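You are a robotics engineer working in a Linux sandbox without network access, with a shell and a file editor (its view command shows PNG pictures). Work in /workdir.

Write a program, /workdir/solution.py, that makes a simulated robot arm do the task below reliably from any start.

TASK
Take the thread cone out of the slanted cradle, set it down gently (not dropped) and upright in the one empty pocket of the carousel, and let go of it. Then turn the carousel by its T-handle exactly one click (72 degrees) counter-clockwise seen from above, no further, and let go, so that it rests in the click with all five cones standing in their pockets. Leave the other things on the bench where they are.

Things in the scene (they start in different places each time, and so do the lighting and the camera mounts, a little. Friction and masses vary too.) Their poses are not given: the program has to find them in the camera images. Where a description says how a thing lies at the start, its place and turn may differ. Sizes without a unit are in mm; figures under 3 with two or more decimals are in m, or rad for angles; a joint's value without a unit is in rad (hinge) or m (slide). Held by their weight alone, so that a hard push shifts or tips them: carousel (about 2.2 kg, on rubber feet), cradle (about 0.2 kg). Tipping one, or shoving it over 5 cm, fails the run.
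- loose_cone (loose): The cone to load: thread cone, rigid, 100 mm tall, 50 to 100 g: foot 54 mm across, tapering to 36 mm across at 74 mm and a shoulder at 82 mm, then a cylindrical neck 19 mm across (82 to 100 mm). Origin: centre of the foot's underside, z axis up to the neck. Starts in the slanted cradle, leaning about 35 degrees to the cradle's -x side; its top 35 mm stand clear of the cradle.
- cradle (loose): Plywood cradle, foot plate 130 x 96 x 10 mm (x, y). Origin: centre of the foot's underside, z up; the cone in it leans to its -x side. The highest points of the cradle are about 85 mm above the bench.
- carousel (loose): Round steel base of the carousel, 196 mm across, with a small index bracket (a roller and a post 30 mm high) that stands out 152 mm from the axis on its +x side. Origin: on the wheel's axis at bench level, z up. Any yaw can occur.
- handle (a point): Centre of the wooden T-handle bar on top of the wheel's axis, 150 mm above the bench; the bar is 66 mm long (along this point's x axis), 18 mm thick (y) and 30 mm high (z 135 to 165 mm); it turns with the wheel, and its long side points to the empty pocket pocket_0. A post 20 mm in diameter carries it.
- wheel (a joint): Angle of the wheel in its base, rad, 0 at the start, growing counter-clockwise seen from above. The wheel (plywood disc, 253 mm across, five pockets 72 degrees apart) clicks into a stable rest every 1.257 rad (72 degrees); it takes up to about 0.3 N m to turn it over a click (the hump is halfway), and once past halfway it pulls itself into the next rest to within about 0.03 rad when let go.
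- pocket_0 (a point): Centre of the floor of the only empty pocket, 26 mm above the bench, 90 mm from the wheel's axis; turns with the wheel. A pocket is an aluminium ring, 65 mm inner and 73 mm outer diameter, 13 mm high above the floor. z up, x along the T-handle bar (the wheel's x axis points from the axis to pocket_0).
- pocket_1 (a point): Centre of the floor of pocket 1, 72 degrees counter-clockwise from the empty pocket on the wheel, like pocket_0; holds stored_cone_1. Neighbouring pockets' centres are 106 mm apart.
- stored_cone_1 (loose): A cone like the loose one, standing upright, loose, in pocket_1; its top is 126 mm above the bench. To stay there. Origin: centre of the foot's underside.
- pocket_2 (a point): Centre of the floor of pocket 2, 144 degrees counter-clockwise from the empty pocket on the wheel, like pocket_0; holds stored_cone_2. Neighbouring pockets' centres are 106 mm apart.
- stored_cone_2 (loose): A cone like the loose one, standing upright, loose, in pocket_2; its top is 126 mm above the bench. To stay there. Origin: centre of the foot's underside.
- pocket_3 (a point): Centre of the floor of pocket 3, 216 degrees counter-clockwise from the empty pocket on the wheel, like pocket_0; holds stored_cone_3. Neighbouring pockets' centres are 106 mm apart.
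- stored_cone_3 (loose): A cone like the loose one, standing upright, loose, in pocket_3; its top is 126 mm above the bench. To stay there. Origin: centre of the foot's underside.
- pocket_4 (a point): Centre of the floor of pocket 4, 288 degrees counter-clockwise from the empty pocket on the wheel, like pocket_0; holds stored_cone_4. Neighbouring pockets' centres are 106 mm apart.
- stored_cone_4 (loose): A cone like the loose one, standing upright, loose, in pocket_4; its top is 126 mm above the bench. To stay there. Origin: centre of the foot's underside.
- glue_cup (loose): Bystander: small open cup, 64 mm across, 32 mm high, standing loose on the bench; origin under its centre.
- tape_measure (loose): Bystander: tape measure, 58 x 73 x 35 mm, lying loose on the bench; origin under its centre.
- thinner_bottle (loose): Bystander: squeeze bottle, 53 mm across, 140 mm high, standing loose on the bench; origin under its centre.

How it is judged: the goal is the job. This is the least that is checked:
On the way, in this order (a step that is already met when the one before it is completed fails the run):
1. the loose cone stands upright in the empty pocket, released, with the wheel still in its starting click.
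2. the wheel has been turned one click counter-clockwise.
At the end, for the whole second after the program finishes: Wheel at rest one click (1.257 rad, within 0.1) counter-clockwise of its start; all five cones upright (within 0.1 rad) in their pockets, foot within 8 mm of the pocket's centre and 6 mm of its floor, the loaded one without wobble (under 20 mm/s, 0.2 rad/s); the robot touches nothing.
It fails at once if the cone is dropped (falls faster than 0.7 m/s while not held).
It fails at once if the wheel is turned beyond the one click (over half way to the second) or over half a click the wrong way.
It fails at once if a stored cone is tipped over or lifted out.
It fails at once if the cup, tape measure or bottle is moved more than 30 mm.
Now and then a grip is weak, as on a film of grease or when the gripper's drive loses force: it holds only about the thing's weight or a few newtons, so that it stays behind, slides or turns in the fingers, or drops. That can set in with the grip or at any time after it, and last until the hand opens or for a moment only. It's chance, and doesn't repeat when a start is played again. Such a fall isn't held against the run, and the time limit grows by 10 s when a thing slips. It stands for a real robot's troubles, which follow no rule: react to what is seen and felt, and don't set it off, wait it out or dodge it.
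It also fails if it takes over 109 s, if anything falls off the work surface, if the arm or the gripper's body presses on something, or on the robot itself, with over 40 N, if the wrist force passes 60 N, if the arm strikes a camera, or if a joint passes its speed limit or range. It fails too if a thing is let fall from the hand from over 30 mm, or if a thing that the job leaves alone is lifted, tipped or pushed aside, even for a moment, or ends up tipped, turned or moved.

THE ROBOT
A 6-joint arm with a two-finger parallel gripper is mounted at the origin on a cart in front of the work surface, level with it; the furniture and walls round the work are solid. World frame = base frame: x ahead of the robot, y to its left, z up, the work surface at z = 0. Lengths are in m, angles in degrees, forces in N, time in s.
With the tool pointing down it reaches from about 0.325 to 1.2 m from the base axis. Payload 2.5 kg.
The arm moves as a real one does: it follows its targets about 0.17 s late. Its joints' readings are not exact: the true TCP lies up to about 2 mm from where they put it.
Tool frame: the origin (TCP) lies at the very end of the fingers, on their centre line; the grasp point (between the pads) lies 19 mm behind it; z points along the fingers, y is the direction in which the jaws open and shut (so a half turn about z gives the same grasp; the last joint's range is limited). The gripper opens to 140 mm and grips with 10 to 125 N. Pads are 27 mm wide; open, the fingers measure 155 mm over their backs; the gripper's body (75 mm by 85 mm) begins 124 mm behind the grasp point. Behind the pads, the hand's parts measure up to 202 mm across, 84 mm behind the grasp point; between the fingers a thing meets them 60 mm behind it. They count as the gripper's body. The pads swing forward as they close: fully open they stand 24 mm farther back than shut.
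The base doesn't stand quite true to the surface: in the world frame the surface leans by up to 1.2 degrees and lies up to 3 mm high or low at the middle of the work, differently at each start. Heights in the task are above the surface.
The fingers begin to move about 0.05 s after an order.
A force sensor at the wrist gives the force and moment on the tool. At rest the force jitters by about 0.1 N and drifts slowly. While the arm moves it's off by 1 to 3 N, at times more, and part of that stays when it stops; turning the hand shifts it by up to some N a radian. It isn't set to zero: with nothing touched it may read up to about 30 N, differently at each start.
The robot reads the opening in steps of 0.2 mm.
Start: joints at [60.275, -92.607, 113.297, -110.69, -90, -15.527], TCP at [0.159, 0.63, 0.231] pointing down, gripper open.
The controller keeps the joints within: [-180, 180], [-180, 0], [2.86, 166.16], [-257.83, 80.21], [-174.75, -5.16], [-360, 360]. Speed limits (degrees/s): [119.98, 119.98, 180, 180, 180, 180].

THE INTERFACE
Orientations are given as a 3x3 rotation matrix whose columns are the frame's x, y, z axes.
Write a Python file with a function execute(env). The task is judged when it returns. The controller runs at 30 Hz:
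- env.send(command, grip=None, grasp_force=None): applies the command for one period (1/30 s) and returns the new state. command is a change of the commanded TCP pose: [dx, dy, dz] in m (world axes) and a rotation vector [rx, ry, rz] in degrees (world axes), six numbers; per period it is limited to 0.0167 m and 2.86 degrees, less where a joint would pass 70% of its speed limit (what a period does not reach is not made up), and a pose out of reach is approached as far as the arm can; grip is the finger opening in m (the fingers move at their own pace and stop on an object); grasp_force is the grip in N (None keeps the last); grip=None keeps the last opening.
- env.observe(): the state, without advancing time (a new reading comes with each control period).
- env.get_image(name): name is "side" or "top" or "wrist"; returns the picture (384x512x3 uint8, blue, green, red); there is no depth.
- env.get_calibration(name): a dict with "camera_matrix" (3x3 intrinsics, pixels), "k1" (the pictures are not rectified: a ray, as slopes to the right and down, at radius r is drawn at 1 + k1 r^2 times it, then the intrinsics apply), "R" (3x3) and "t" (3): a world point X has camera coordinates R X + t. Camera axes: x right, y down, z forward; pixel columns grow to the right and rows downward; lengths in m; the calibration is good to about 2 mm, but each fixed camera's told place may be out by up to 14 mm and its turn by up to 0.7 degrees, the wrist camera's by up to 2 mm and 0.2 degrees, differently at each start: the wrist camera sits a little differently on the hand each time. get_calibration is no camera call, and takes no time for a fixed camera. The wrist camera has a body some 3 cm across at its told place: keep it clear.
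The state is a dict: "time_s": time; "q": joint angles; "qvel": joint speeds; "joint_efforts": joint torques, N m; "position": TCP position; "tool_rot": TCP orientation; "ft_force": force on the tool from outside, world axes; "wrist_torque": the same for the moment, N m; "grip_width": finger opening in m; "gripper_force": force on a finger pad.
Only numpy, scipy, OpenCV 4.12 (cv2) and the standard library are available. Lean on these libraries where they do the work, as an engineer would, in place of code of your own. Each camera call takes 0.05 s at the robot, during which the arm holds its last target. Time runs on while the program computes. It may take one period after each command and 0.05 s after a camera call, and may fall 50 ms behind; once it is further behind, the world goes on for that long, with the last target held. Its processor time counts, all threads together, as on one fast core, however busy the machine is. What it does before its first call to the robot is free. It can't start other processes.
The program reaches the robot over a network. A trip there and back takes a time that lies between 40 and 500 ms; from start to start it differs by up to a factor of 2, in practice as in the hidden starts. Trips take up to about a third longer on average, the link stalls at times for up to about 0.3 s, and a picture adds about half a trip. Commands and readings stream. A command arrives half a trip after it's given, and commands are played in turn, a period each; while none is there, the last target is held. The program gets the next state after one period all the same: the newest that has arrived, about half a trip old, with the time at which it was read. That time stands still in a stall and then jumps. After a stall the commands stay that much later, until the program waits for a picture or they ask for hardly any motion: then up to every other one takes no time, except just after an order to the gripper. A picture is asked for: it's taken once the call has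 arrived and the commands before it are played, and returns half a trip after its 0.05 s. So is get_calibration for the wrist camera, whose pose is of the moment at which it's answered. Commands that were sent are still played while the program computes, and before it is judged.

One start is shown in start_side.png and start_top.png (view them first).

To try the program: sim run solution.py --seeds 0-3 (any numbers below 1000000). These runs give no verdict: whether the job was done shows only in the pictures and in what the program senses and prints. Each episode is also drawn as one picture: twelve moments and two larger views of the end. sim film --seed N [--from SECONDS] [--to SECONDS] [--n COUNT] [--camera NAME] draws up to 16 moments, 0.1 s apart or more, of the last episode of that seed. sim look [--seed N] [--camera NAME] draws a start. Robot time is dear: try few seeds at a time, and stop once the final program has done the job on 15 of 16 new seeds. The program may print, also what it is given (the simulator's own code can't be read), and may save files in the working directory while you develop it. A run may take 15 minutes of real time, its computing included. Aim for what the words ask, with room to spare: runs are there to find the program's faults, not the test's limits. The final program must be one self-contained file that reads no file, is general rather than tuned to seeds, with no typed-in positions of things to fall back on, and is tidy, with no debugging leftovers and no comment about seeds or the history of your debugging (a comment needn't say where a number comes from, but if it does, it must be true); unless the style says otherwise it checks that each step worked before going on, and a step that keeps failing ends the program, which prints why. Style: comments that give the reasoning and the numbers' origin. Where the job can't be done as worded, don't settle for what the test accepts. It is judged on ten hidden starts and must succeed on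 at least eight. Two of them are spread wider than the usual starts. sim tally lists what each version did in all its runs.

```bash
cd /workdir; ls -la; sim --help; nproc; python3 -c "import cv2,scipy,numpy;print(cv2.__version__,scipy.__version__,numpy.__version__)"
```

View /workdir/start_side.png

View /workdir/start_top.png

```text
total 560
drwxr-xr-x  3 agent agent   4096 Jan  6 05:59 .
drwxr-xr-x 23 root  root    4096 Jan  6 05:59 ..
drwxr-xr-x  2 agent agent   4096 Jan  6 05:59 pics
-rw-r--r--  1 agent agent 310255 Jan  1  1970 start_side.png
-rw-r--r--  1 agent agent 248855 Jan  1  1970 start_top.png
usage: sim [-h] {run,look,film,tally} ...

positional arguments:
  {run,look,film,tally}

options:
  -h, --help            show this help message and exit
4
4.12.0 1.16.1 2.3.5
```

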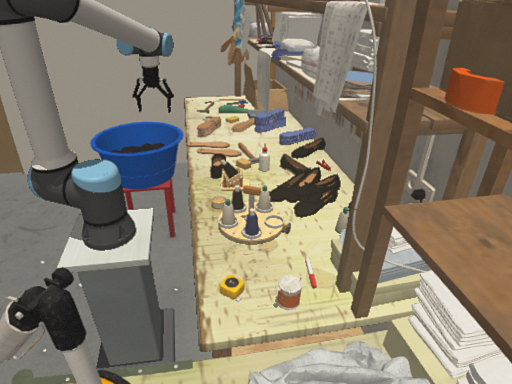

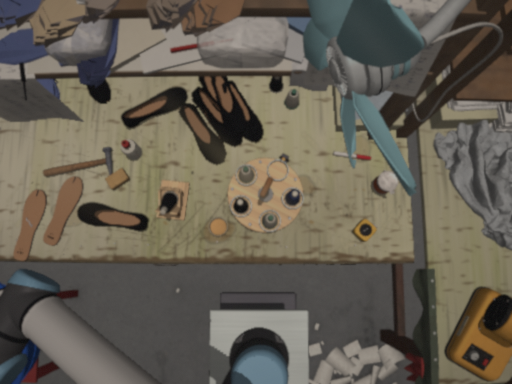

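```bash
cd /workdir; for c in run look film tally; do sim $c --help; done; ls pics; for s in 0 1 2 3 4 5; do sim look --seed $s; done; ls pics
```

```text
usage: sim run [-h] [--seeds SEEDS] [--film] program

positional arguments:
  program

options:
  -h, --help     show this help message and exit
  --seeds SEEDS
  --film
usage: sim look [-h] [--seed SEED] [--camera CAMERA]

options:
  -h, --help       show this help message and exit
  --seed SEED
  --camera CAMERA
usage: sim film [-h] [--seed SEED] [--from START] [--to STOP] [--n N]
                [--camera CAMERA]

options:
  -h, --help       show this help message and exit
  --seed SEED
  --from START
  --to STOP
  --n N
  --camera CAMERA
usage: sim tally [-h] [program]

positional arguments:
  program

options:
  -h, --help  show this help message and exit
picture: /workdir/pics/look_1.png
picture: /workdir/pics/look_2.png
picture: /workdir/pics/look_3.png
picture: /workdir/pics/look_4.png
picture: /workdir/pics/look_5.png
picture: /workdir/pics/look_6.png
look_1.png
look_2.png
look_3.png
look_4.png
look_5.png
look_6.png
```

View /workdir/pics/look_1.png

```bash
cd /workdir; python3 -c "
import cv2
print(cv2.imread('pics/look_1.png').shape)"; sim look --seed 0 --camera wrist;  sim look --seed 0 --camera top
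```

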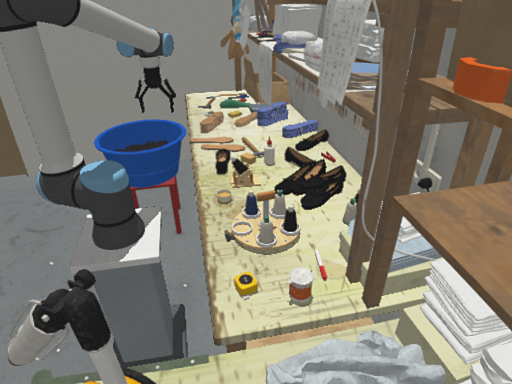

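```text
(384, 512, 3)
picture: /workdir/pics/look_7.png
picture: /workdir/pics/look_8.png
```

```bash
cd /workdir; mkdir -p d; for s in $(seq 0 15); do p=$(sim look --seed $s --camera top | awk '{print $2}'); cp $p d/top_$s.png; done; python3 -c "
import cv2,numpy as np
ims=[cv2.imread(f'd/top_{s}.png')[60:290,90:430] for s in range(16)]
cv2.imwrite('d/m.png',cv2.resize(np.vstack([np.hstack(ims[i*4:i*4+4]) for i in range(4)]),None,fx=1.4,fy=1.4,interpolation=cv2.INTER_CUBIC))"
```

View /workdir/d/m.png

View /workdir/pics/look_7.png

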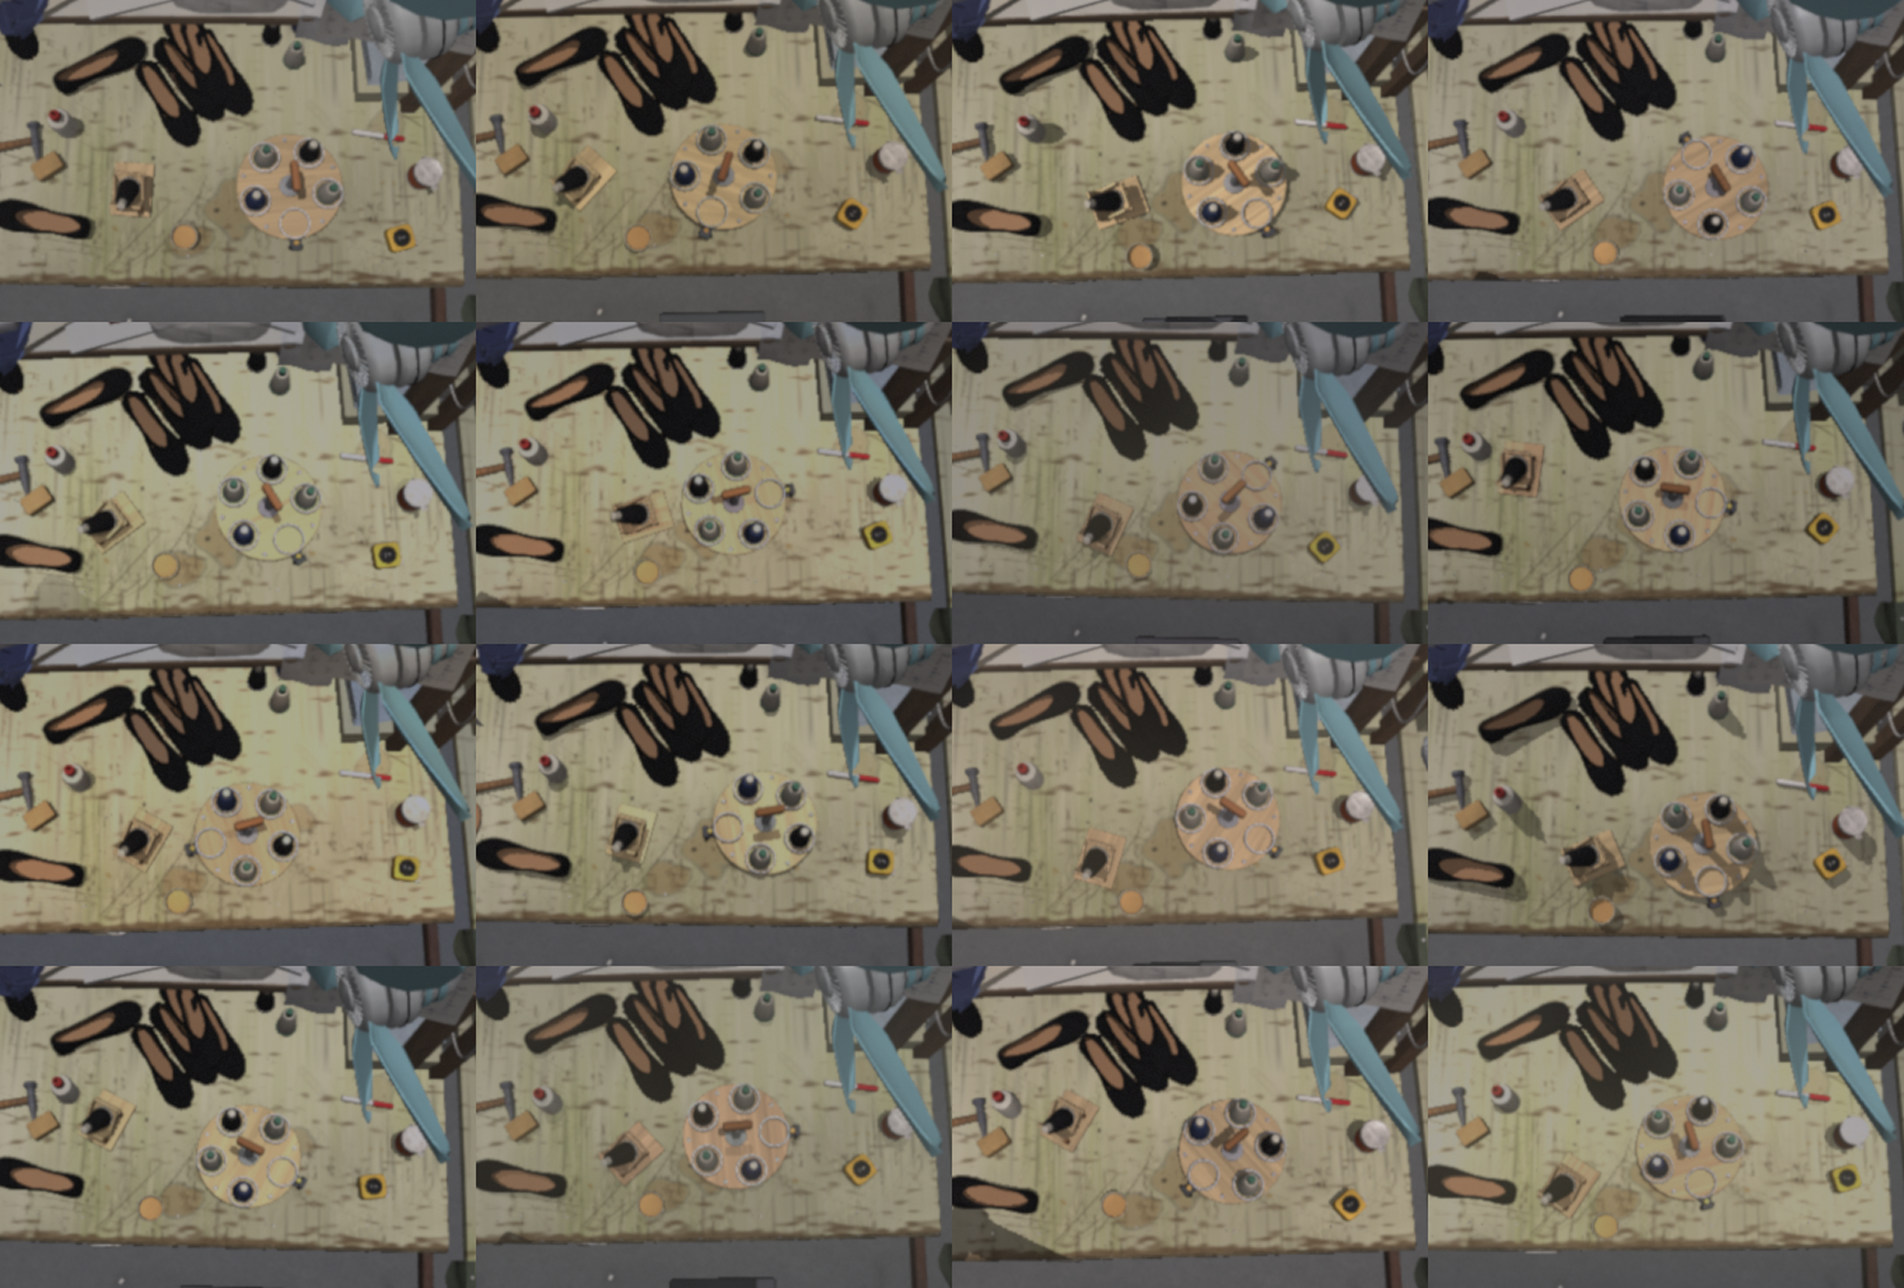

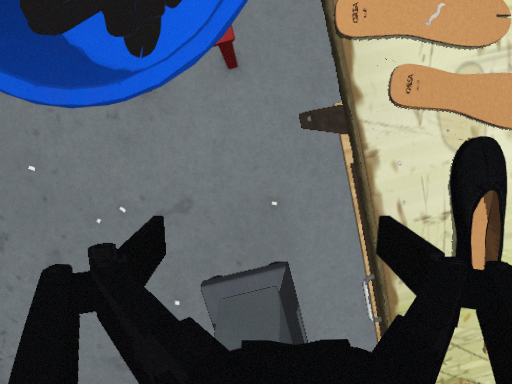

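```bash
cd /workdir; cat > p0.py <<'E'
import numpy as np, pickle
np.set_printoptions(precision=4,suppress=True)
def execute(env):
    s=env.observe(); print(s)
    C={}
    for n in ['top','side','wrist']:
        c=env.get_calibration(n); print(n,c); C[n]=c
        print('pos',-np.array(c['R']).T@np.array(c['t']))
    R=np.array(s['tool_rot']);c=C['wrist']
    print(R.T@np.array(c['R']).T, R.T@(-np.array(c['R']).T@np.array(c['t'])-s['position']))
    pickle.dump((s,C,env.get_image('top')),open('d/cal0.pkl','wb'))
    print(env.observe()['time_s'])
E
sim run p0.py --seeds 0
```

```text
seed 0: ran (2.72 s)
  peaks (forces smoothed over 0.04 s; joint_speed as a share of its limit): {'wrist_N': 0.02, 'joint_speed': 0.0}
  printed:
    {'time_s': 0.0, 'q': array([  60.274 ,  -92.6078,  113.299 , -110.6893,  -90.0002,  -15.5302]), 'qvel': array([ 0.0501, -0.0271, -0.1625,  0.0133, -0.1492, -0.0056]), 'joint_efforts': array([  0.0849, -40.8441, -44.5417,  -4.2604,  -0.028 ,   0.0085]), 'position': array([0.1594, 0.6301, 0.2312]), 'tool_rot': array([[ 0.2452,  0.9695, -0.    ],
           [ 0.9695, -0.2452, -0.    ],
           [-0.    , -0.    , -1.    ]]), 'ft_force': array([  3.8982,   7.5762, -12.6955]), 'wrist_torque': array([ 0.1978, -0.2382, -0.0806]), 'gripper_force': 0.0, 'grip_width': 0.13991900000000002}
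    top {'camera_matrix': array([[423.8789,   0.    , 256.3137],
           [  0.    , 423.8789, 190.9916],
           [  0.    ,   0.    ,   1.    ]]), 'k1': -0.09560375651974672, 'R': array([[-0.0031, -1.    , -0.0095],
           [-0.9862,  0.0046, -0.1657],
           [ 0.1658,  0.0088, -0.9861]]), 't': array([0.0341, 0.5435, 1.3417])}
    pos [0.3137 0.0197 1.4135]
    side {'camera_matrix': array([[348.7081,   0.    , 252.771 ],
           [  0.    , 348.7081, 189.6923],
           [  0.    ,   0.    ,   1.    ]]), 'k1': -0.08452109459531403, 'R': array([[ 0.98  , -0.1968, -0.0292],
           [-0.124 , -0.4895, -0.8631],
           [ 0.1555,  0.8495, -0.5041]]), 't': array([-0.4911,  0.1644,  1.28  ])}
    pos [ 0.3026 -1.1036  0.7728]
    wrist {'camera_matrix': array([[321.2492,   0.    , 253.716 ],
           [  0.    , 321.2492, 193.3117],
           [  0.    ,   0.    ,   1.    ]]), 'k1': -0.08379571509353471, 'R': array([[ 0.9695, -0.2449, -0.0014],
           [-0.2392, -0.9482,  0.2089],
           [-0.0525, -0.2022, -0.9779]]), 't': array([0.0093, 0.6085, 0.5951])}
    pos [0.1678 0.6996 0.4549]
    [[ 0.0004 -0.978  -0.2088]
     [ 1.      0.0006 -0.0013]
     [ 0.0014 -0.2088  0.978 ]] [ 0.0694 -0.0089 -0.2237]
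    1.1667
1 run
```

```bash
cd /workdir; cat > fk.py <<'E'
import numpy as np,pickle
np.set_printoptions(precision=4,suppress=True)
s,C,im=pickle.load(open('d/cal0.pkl','rb'))
def fk(q,d,a):
    al=[np.pi/2,0,0,np.pi/2,-np.pi/2,0];T=np.eye(4)
    for i in range(6):
        c,s_=np.cos(q[i]),np.sin(q[i]);ca,sa=np.cos(al[i]),np.sin(al[i])
        T=T@np.array([[c,-s_*ca,s_*sa,a[i]*c],[s_,c*ca,-c*sa,a[i]*s_],[0,sa,ca,d[i]],[0,0,0,1]])
    return T
print(fk(np.radians(s['q']),[.1807,0,0,.17415,.11985,.11655],[0,-.6127,-.57155,0,0,0]))
print(fk(np.radians(s['q']),[.1273,0,0,.163941,.1157,.0922],[0,-.612,-.5723,0,0,0]))
c=C['top']
for u,v in [(297,194),(184,195)]:
    r=c['R'].T@np.linalg.inv(c['camera_matrix'])@[u,v,1];o=-c['R'].T@c['t'];print(o+r*(0.04-o[2])/r[2])
E
python3 fk.py
cat > p1.py <<'E'
import numpy as np, pickle, cv2
from scipy.spatial.transform import Rotation as Ro
np.set_printoptions(precision=4,suppress=True)
def down(yaw): 
    c,s=np.cos(np.radians(yaw)),np.sin(np.radians(yaw)); return np.array([[c,s,0],[s,-c,0],[0,0,-1.]])
def execute(env):
    s=env.observe(); P=[np.array(s['position']),np.array(s['tool_rot'])]
    log=[];out=[]
    for n in ['top','side']: out.append((n,env.get_image(n),env.get_calibration(n),s))
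    def move(p,R,T,grip=None):
        n=int(T*30);dp=np.array(p)-P[0];dr=Ro.from_matrix(R@P[1].T).as_rotvec(degrees=True)
        u=np.linspace(0,1,n+1);w=np.diff(u*u*(3-2*u))
        for k in w: log.append(env.send(np.r_[dp*k,dr*k],grip=grip))
        P[0]=np.array(p);P[1]=R
        for i in range(12): log.append(env.send(np.zeros(6)))
        im=env.get_image('wrist');s=env.observe();c=env.get_calibration('wrist');out.append(('wrist',im,c,s))
        R=s['tool_rot']
        print(s['time_s'],s['position']-P[0],Ro.from_matrix(R@P[1].T).as_rotvec(degrees=True),s['q'],s['ft_force'],R.T@(-c['R'].T@c['t']-s['position']))
    move([.5,.3,.33],down(0),2.5)
    move([.5,.27,.19],down(0),1.2)
    move([.47,.33,.19],down(90),2)
    move([.52,.08,.35],down(0),2,grip=.05)
    move([.5,-.1,.22],down(0),1.5,grip=0.019)
    move([.53,-.05,.22],down(90),2,grip=.14)
    import time
    pickle.dump((out,log),open('d/ex_%d.pkl'%int(abs(out[0][2]['t'][0])*1e6),'wb'))
E
sim run p1.py --seeds 0,4; ls d/*.pkl
```

```text
[[-0.9695  0.2452  0.     -0.1595]
 [ 0.2452  0.9695  0.     -0.6305]
 [-0.      0.     -1.      0.4743]
 [ 0.      0.      0.      1.    ]]
[[-0.9695  0.2452  0.     -0.1667]
 [ 0.2452  0.9695  0.     -0.6225]
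 [-0.      0.     -1.      0.4443]
 [ 0.      0.      0.      1.    ]]
[ 0.5339 -0.1014  0.04  ]
[0.5323 0.2697 0.04  ]
seed 0: ran (24.63 s)
  peaks (forces smoothed over 0.04 s; joint_speed as a share of its limit): {'wrist_N': 1.87, 'joint_speed': 0.34}
  printed:
    5.1583 [0. 0. 0.] [-0.0005 -0.0029 -0.0009] [  13.6051 -101.9858  111.074   -99.0909  -90.0012   13.606 ] [  5.3758   5.7101 -12.8445] [ 0.0694 -0.0089 -0.2237]
    8.075 [0. 0. 0.] [-0.0022 -0.0019 -0.0036] [  10.5419  -99.3157  123.6704 -114.3562  -90.0025   10.5455] [  5.7469   5.8815 -12.7062] [ 0.0694 -0.0089 -0.2237]
    11.7917 [-0.  0. -0.] [-0.0012  0.0019 -0.0043] [  17.4387  -98.6677  123.1466 -114.4768  -90.0006  -72.557 ] [  3.4664   7.642  -12.892 ] [ 0.0694 -0.0089 -0.2237]
    15.575 [0. 0. 0.] [-0.0005 -0.0044  0.0006] [ -10.5638 -108.258   113.5536  -95.3     -89.9997  -10.5644] [  5.5083   5.6133 -12.6235] [ 0.0693 -0.0089 -0.2237]
    18.8167 [-0.  0.  0.] [-0.0008 -0.0008 -0.003 ] [ -31.2601 -107.1187  126.1725 -109.0549  -90.0002  -31.257 ] [  5.5385   5.8054 -12.5737] [ 0.0694 -0.0089 -0.2237]
    22.575 [ 0. -0.  0.] [ 0.0002 -0.0039 -0.0048] [ -24.469  -104.5469  124.3982 -109.8547  -89.9982 -114.4642] [  3.257    7.7637 -12.6792] [ 0.0694 -0.0089 -0.2237]
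seed 4: ran (21.64 s)
  peaks (forces smoothed over 0.04 s; joint_speed as a share of its limit): {'wrist_N': 0.78, 'joint_speed': 0.34}
  printed:
    4.5333 [0.     0.     0.0001] [ 0.0012 -0.0076 -0.0004] [  13.6042 -101.9868  111.0722  -99.0932  -90.0006   13.6046] [-8.6713  0.5693 -2.6536] [ 0.0694 -0.0089 -0.2236]
    7.0167 [-0.  0.  0.] [-0.0009  0.0004 -0.    ] [  10.5414  -99.3161  123.6712 -114.3545  -90.0008   10.5414] [-8.534   0.5379 -2.5443] [ 0.0694 -0.0089 -0.2237]
    10.3833 [-0. -0. -0.] [ 0.0001  0.0027 -0.0038] [  17.4353  -98.6685  123.1468 -114.4758  -89.9991  -72.5609] [-8.5514 -0.8775 -2.5715] [ 0.0694 -0.0089 -0.2237]
    13.6833 [0. 0. 0.] [-0.001  -0.0013  0.0042] [ -10.5632 -108.2572  113.5549  -95.2991  -90.0007  -10.5674] [-8.7014  0.7626 -2.6667] [ 0.0694 -0.0089 -0.2237]
    16.5167 [0. 0. 0.] [-0.0003  0.0002  0.0029] [ -31.258  -107.1163  126.1729 -109.0566  -90.0004  -31.2608] [-8.9049  0.4759 -2.662 ] [ 0.0694 -0.0089 -0.2237]
    19.8167 [ 0. -0.  0.] [ 0.0025 -0.0018 -0.0065] [ -24.469  -104.5437  124.3972 -109.8541  -89.997  -114.4624] [-8.6676 -0.77   -2.6354] [ 0.0694 -0.0089 -0.2237]
seed 0 drawn, picture: /workdir/pics/film_3_0.png
seed 4 drawn, picture: /workdir/pics/film_3_4.png
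2 run
d/cal0.pkl
d/ex_32906.pkl
d/ex_34069.pkl
```

```bash
cd /workdir; python3 -c "
import cv2,numpy as np,pickle
for f in ['34069','32906']:
    out,log=pickle.load(open(f'd/ex_{f}.pkl','rb'))
    ims=[o[1] for o in out[2:]]
    cv2.imwrite(f'd/m{f}.png',cv2.resize(np.vstack([np.hstack(ims[:3]),np.hstack(ims[3:])]),None,fx=1.3,fy=1.3,interpolation=cv2.INTER_CUBIC))
    for o in out[:3]: print(o[2]['camera_matrix'].ravel(),o[2]['k1'])
"
```

View /workdir/d/m34069.png

View /workdir/d/m32906.png

View /workdir/pics/film_3_0.png

```text
[423.87891348   0.         256.31368093   0.         423.87891348
 190.99156285   0.           0.           1.        ] -0.09560375651974672
[348.70813069   0.         252.77099183   0.         348.70813069
 189.69229858   0.           0.           1.        ] -0.08452109459531403
[321.24924231   0.         253.71599159   0.         321.24924231
 193.31173534   0.           0.           1.        ] -0.08379571509353471
[423.87891348   0.         256.31368093   0.         423.87891348
 190.99156285   0.           0.           1.        ] -0.09560375651974672
[348.70813069   0.         252.77099183   0.         348.70813069
 189.69229858   0.           0.           1.        ] -0.08452109459531403
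[321.24924231   0.         253.71599159   0.         321.24924231
 193.31173534   0.           0.           1.        ] -0.08379571509353471
```

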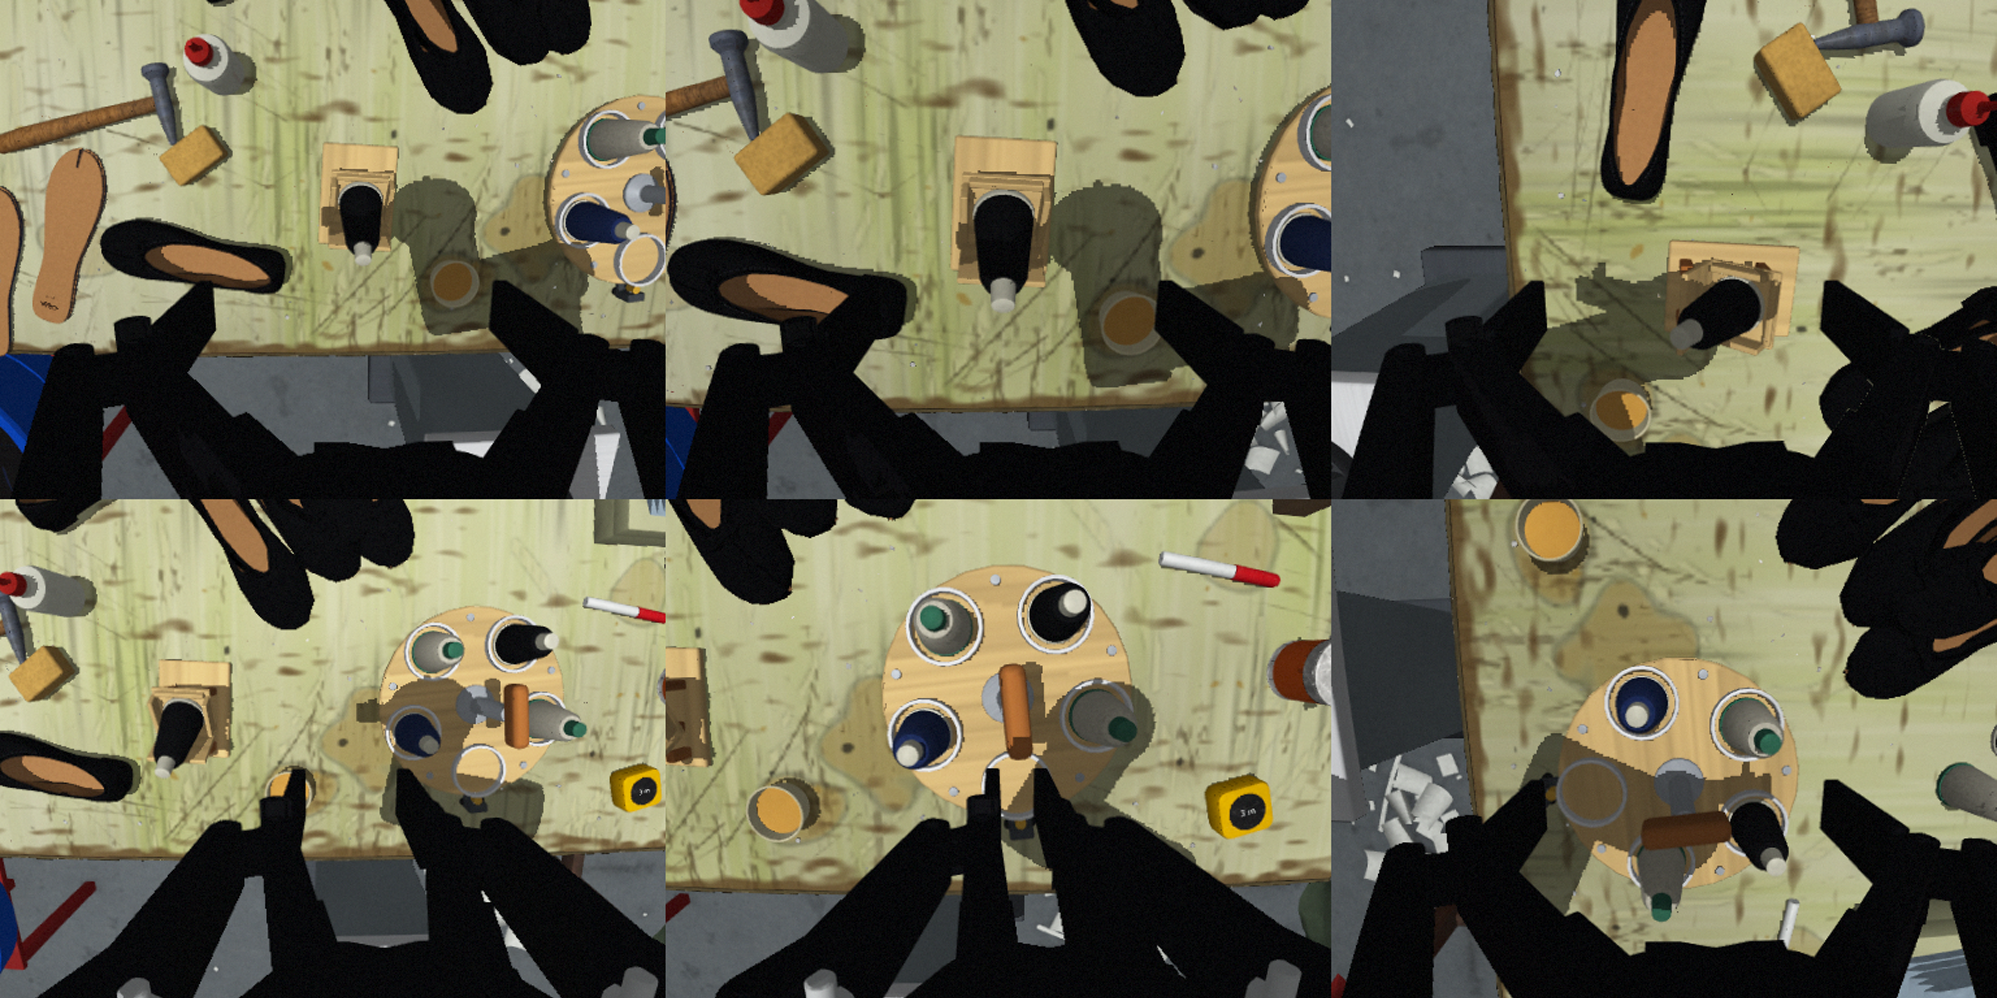

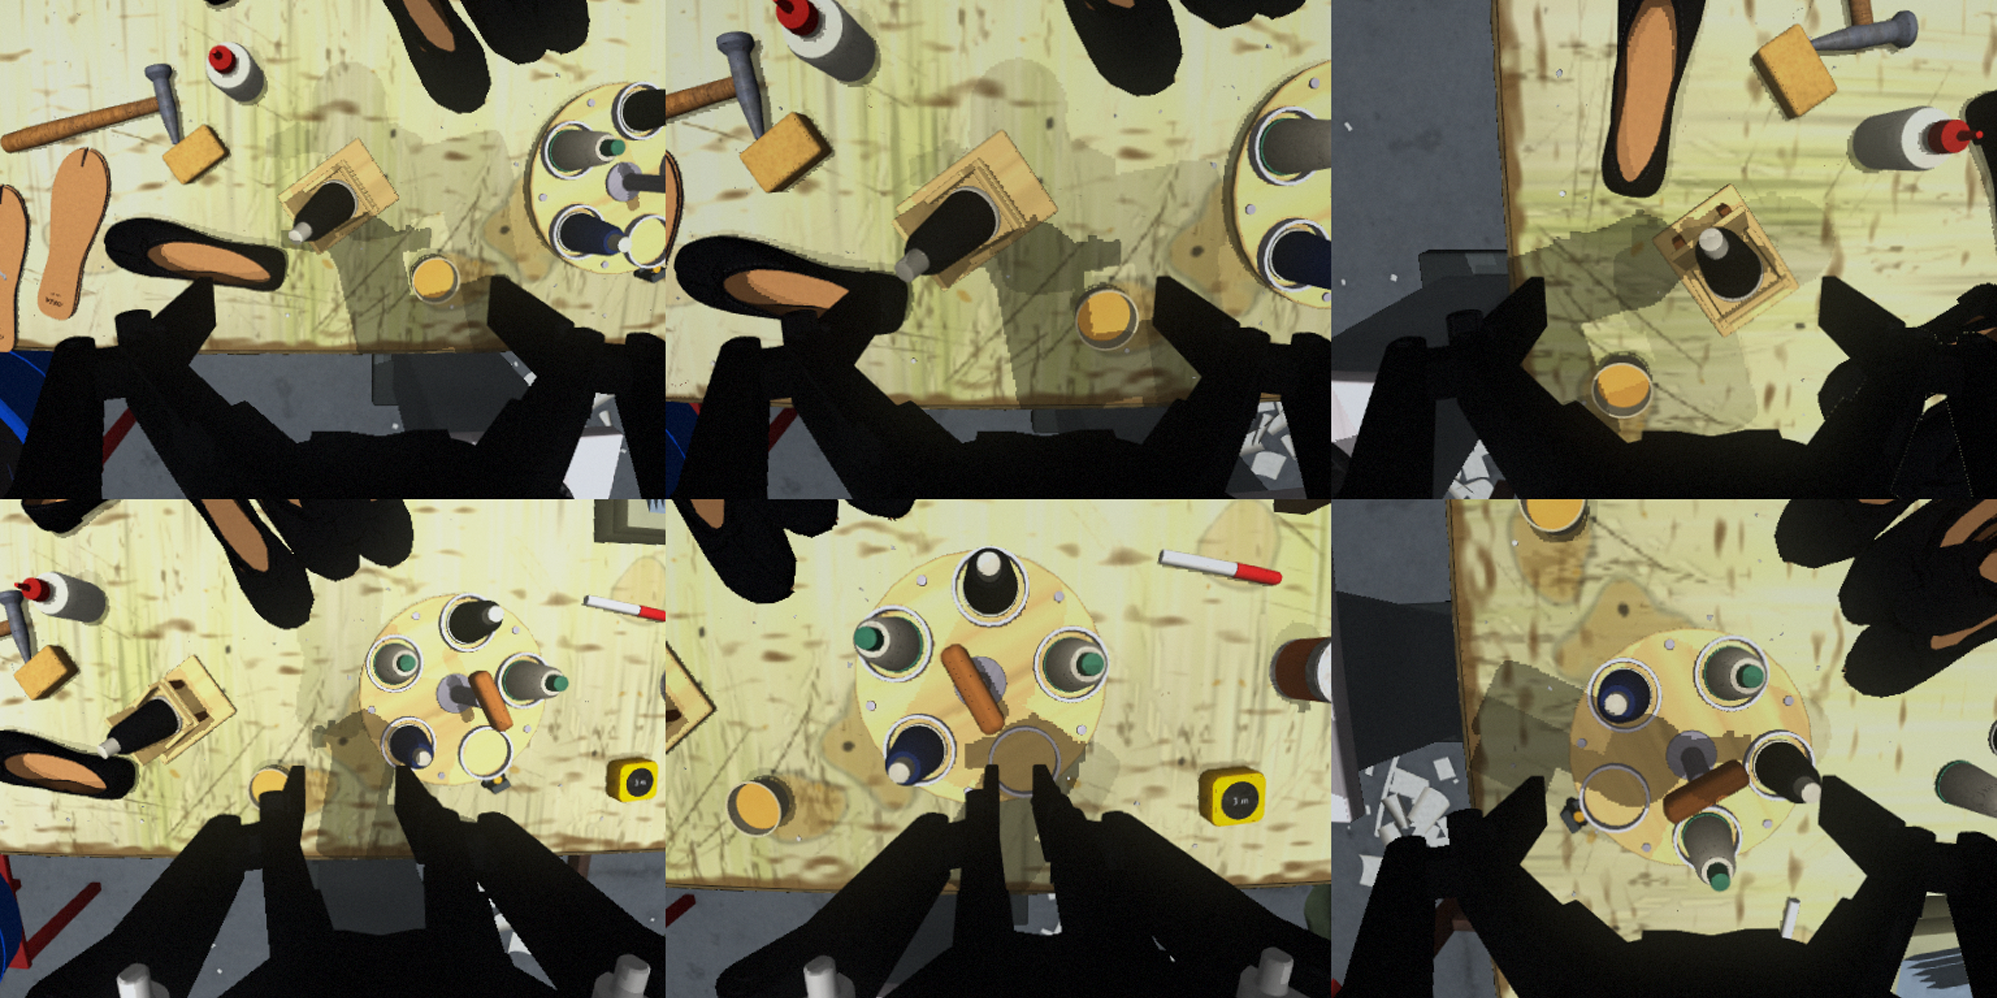

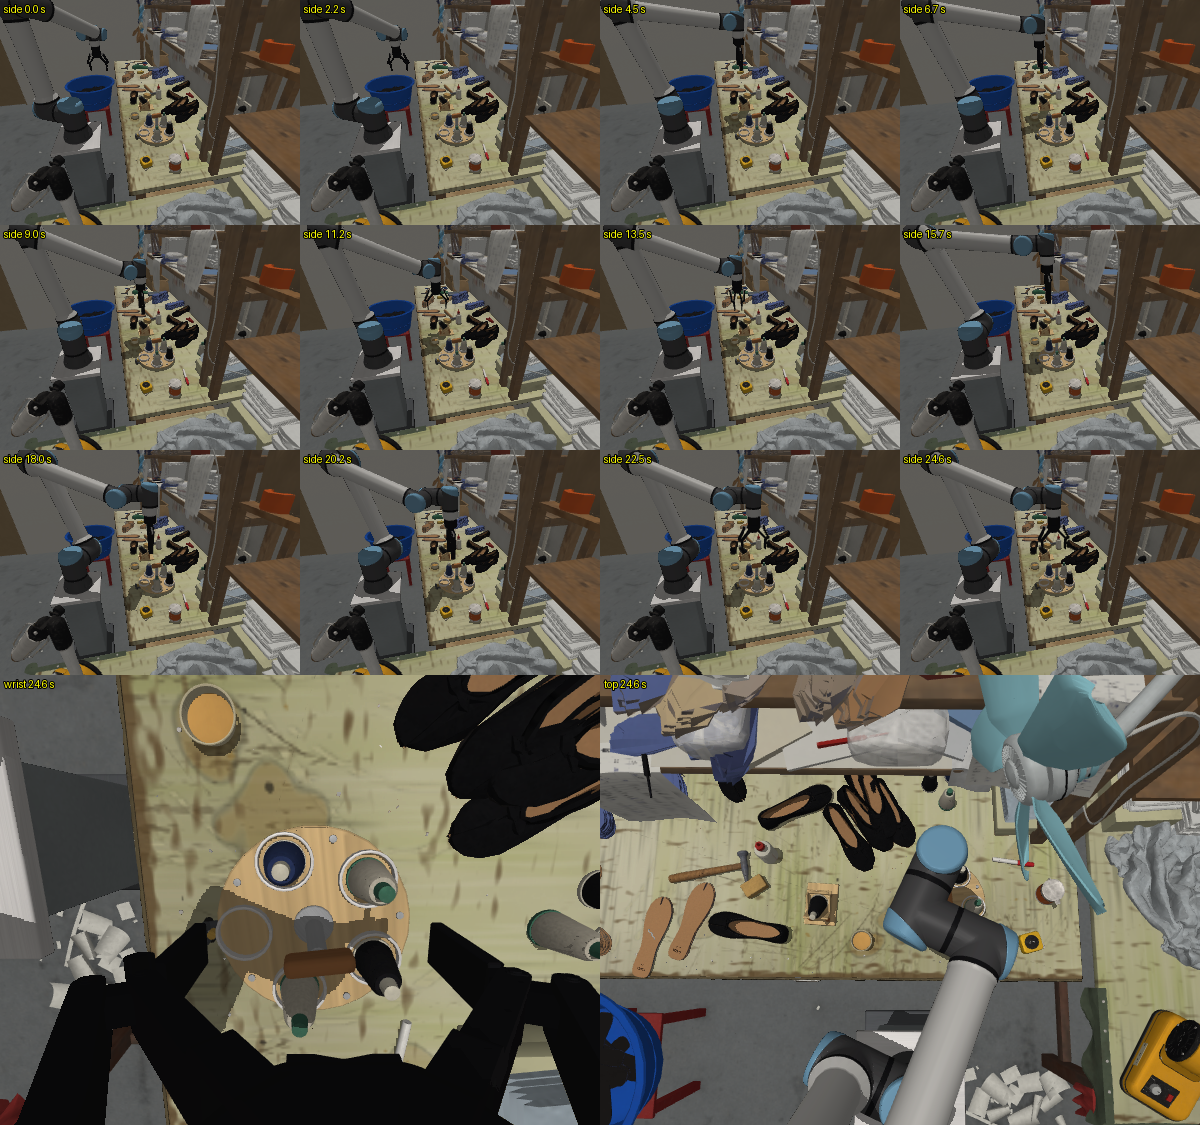

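```bash
cd /workdir; python3 -c "
import cv2,numpy as np,pickle
A=pickle.load(open('d/ex_34069.pkl','rb'))[0];B=pickle.load(open('d/ex_32906.pkl','rb'))[0]
def cr(im,x,y,s=60): return cv2.resize(im[y-s:y+s,x-s:x+s],(600,600),interpolation=cv2.INTER_CUBIC)
r1=[cr(A[3][1],260,180),cr(A[4][1],310,235),cr(B[4][1],305,200)]
r2=[cr(B[3][1],230,170),cr(A[5][1],140,175),cr(B[6][1],250,170,105)]
cv2.imwrite('d/m.png',np.vstack([np.hstack(r1),np.hstack(r2)]))
print(A[3][1][170:176,258:262].reshape(-1,3).T, B[3][1][170:176,225:229].reshape(-1,3).T,A[3][1][330:334,100:104].reshape(-1,3).T)
"
```

View /workdir/d/m.png

```text
[[17 15 16 13 10 15  6 17 16 12 12 15 17 15 16 15 13 12 13 17  9 17 14 16]
 [15 13 14 10  6 14  9 14 14 14 12 14 12 14 14 12 11 14 13 19 12 14 14 12]
 [13 14 16  9 11 14  9 14 12 12 11 17 15 15 15 14  9 15 10 14  5 14 15 12]] [[15 14 19 19 19 21 21 21 17 17 23 19 23 18 18 20 22 20 20 21 20 16 19 22]
 [20 23 21 23 23 28 24 23 24 21 26 25 27 23 23 24 23 28 26 24 22 21 24 28]
 [22 24 24 25 27 29 26 26 22 22 29 28 26 25 25 26 26 28 26 26 26 23 27 27]] [[94 90 89 90 85 88 88 90 85 88 90 88 92 87 90 92]
 [91 85 85 85 85 84 86 87 81 85 88 84 88 84 88 89]
 [86 82 82 80 78 80 81 83 77 80 84 79 83 79 83 85]]
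```

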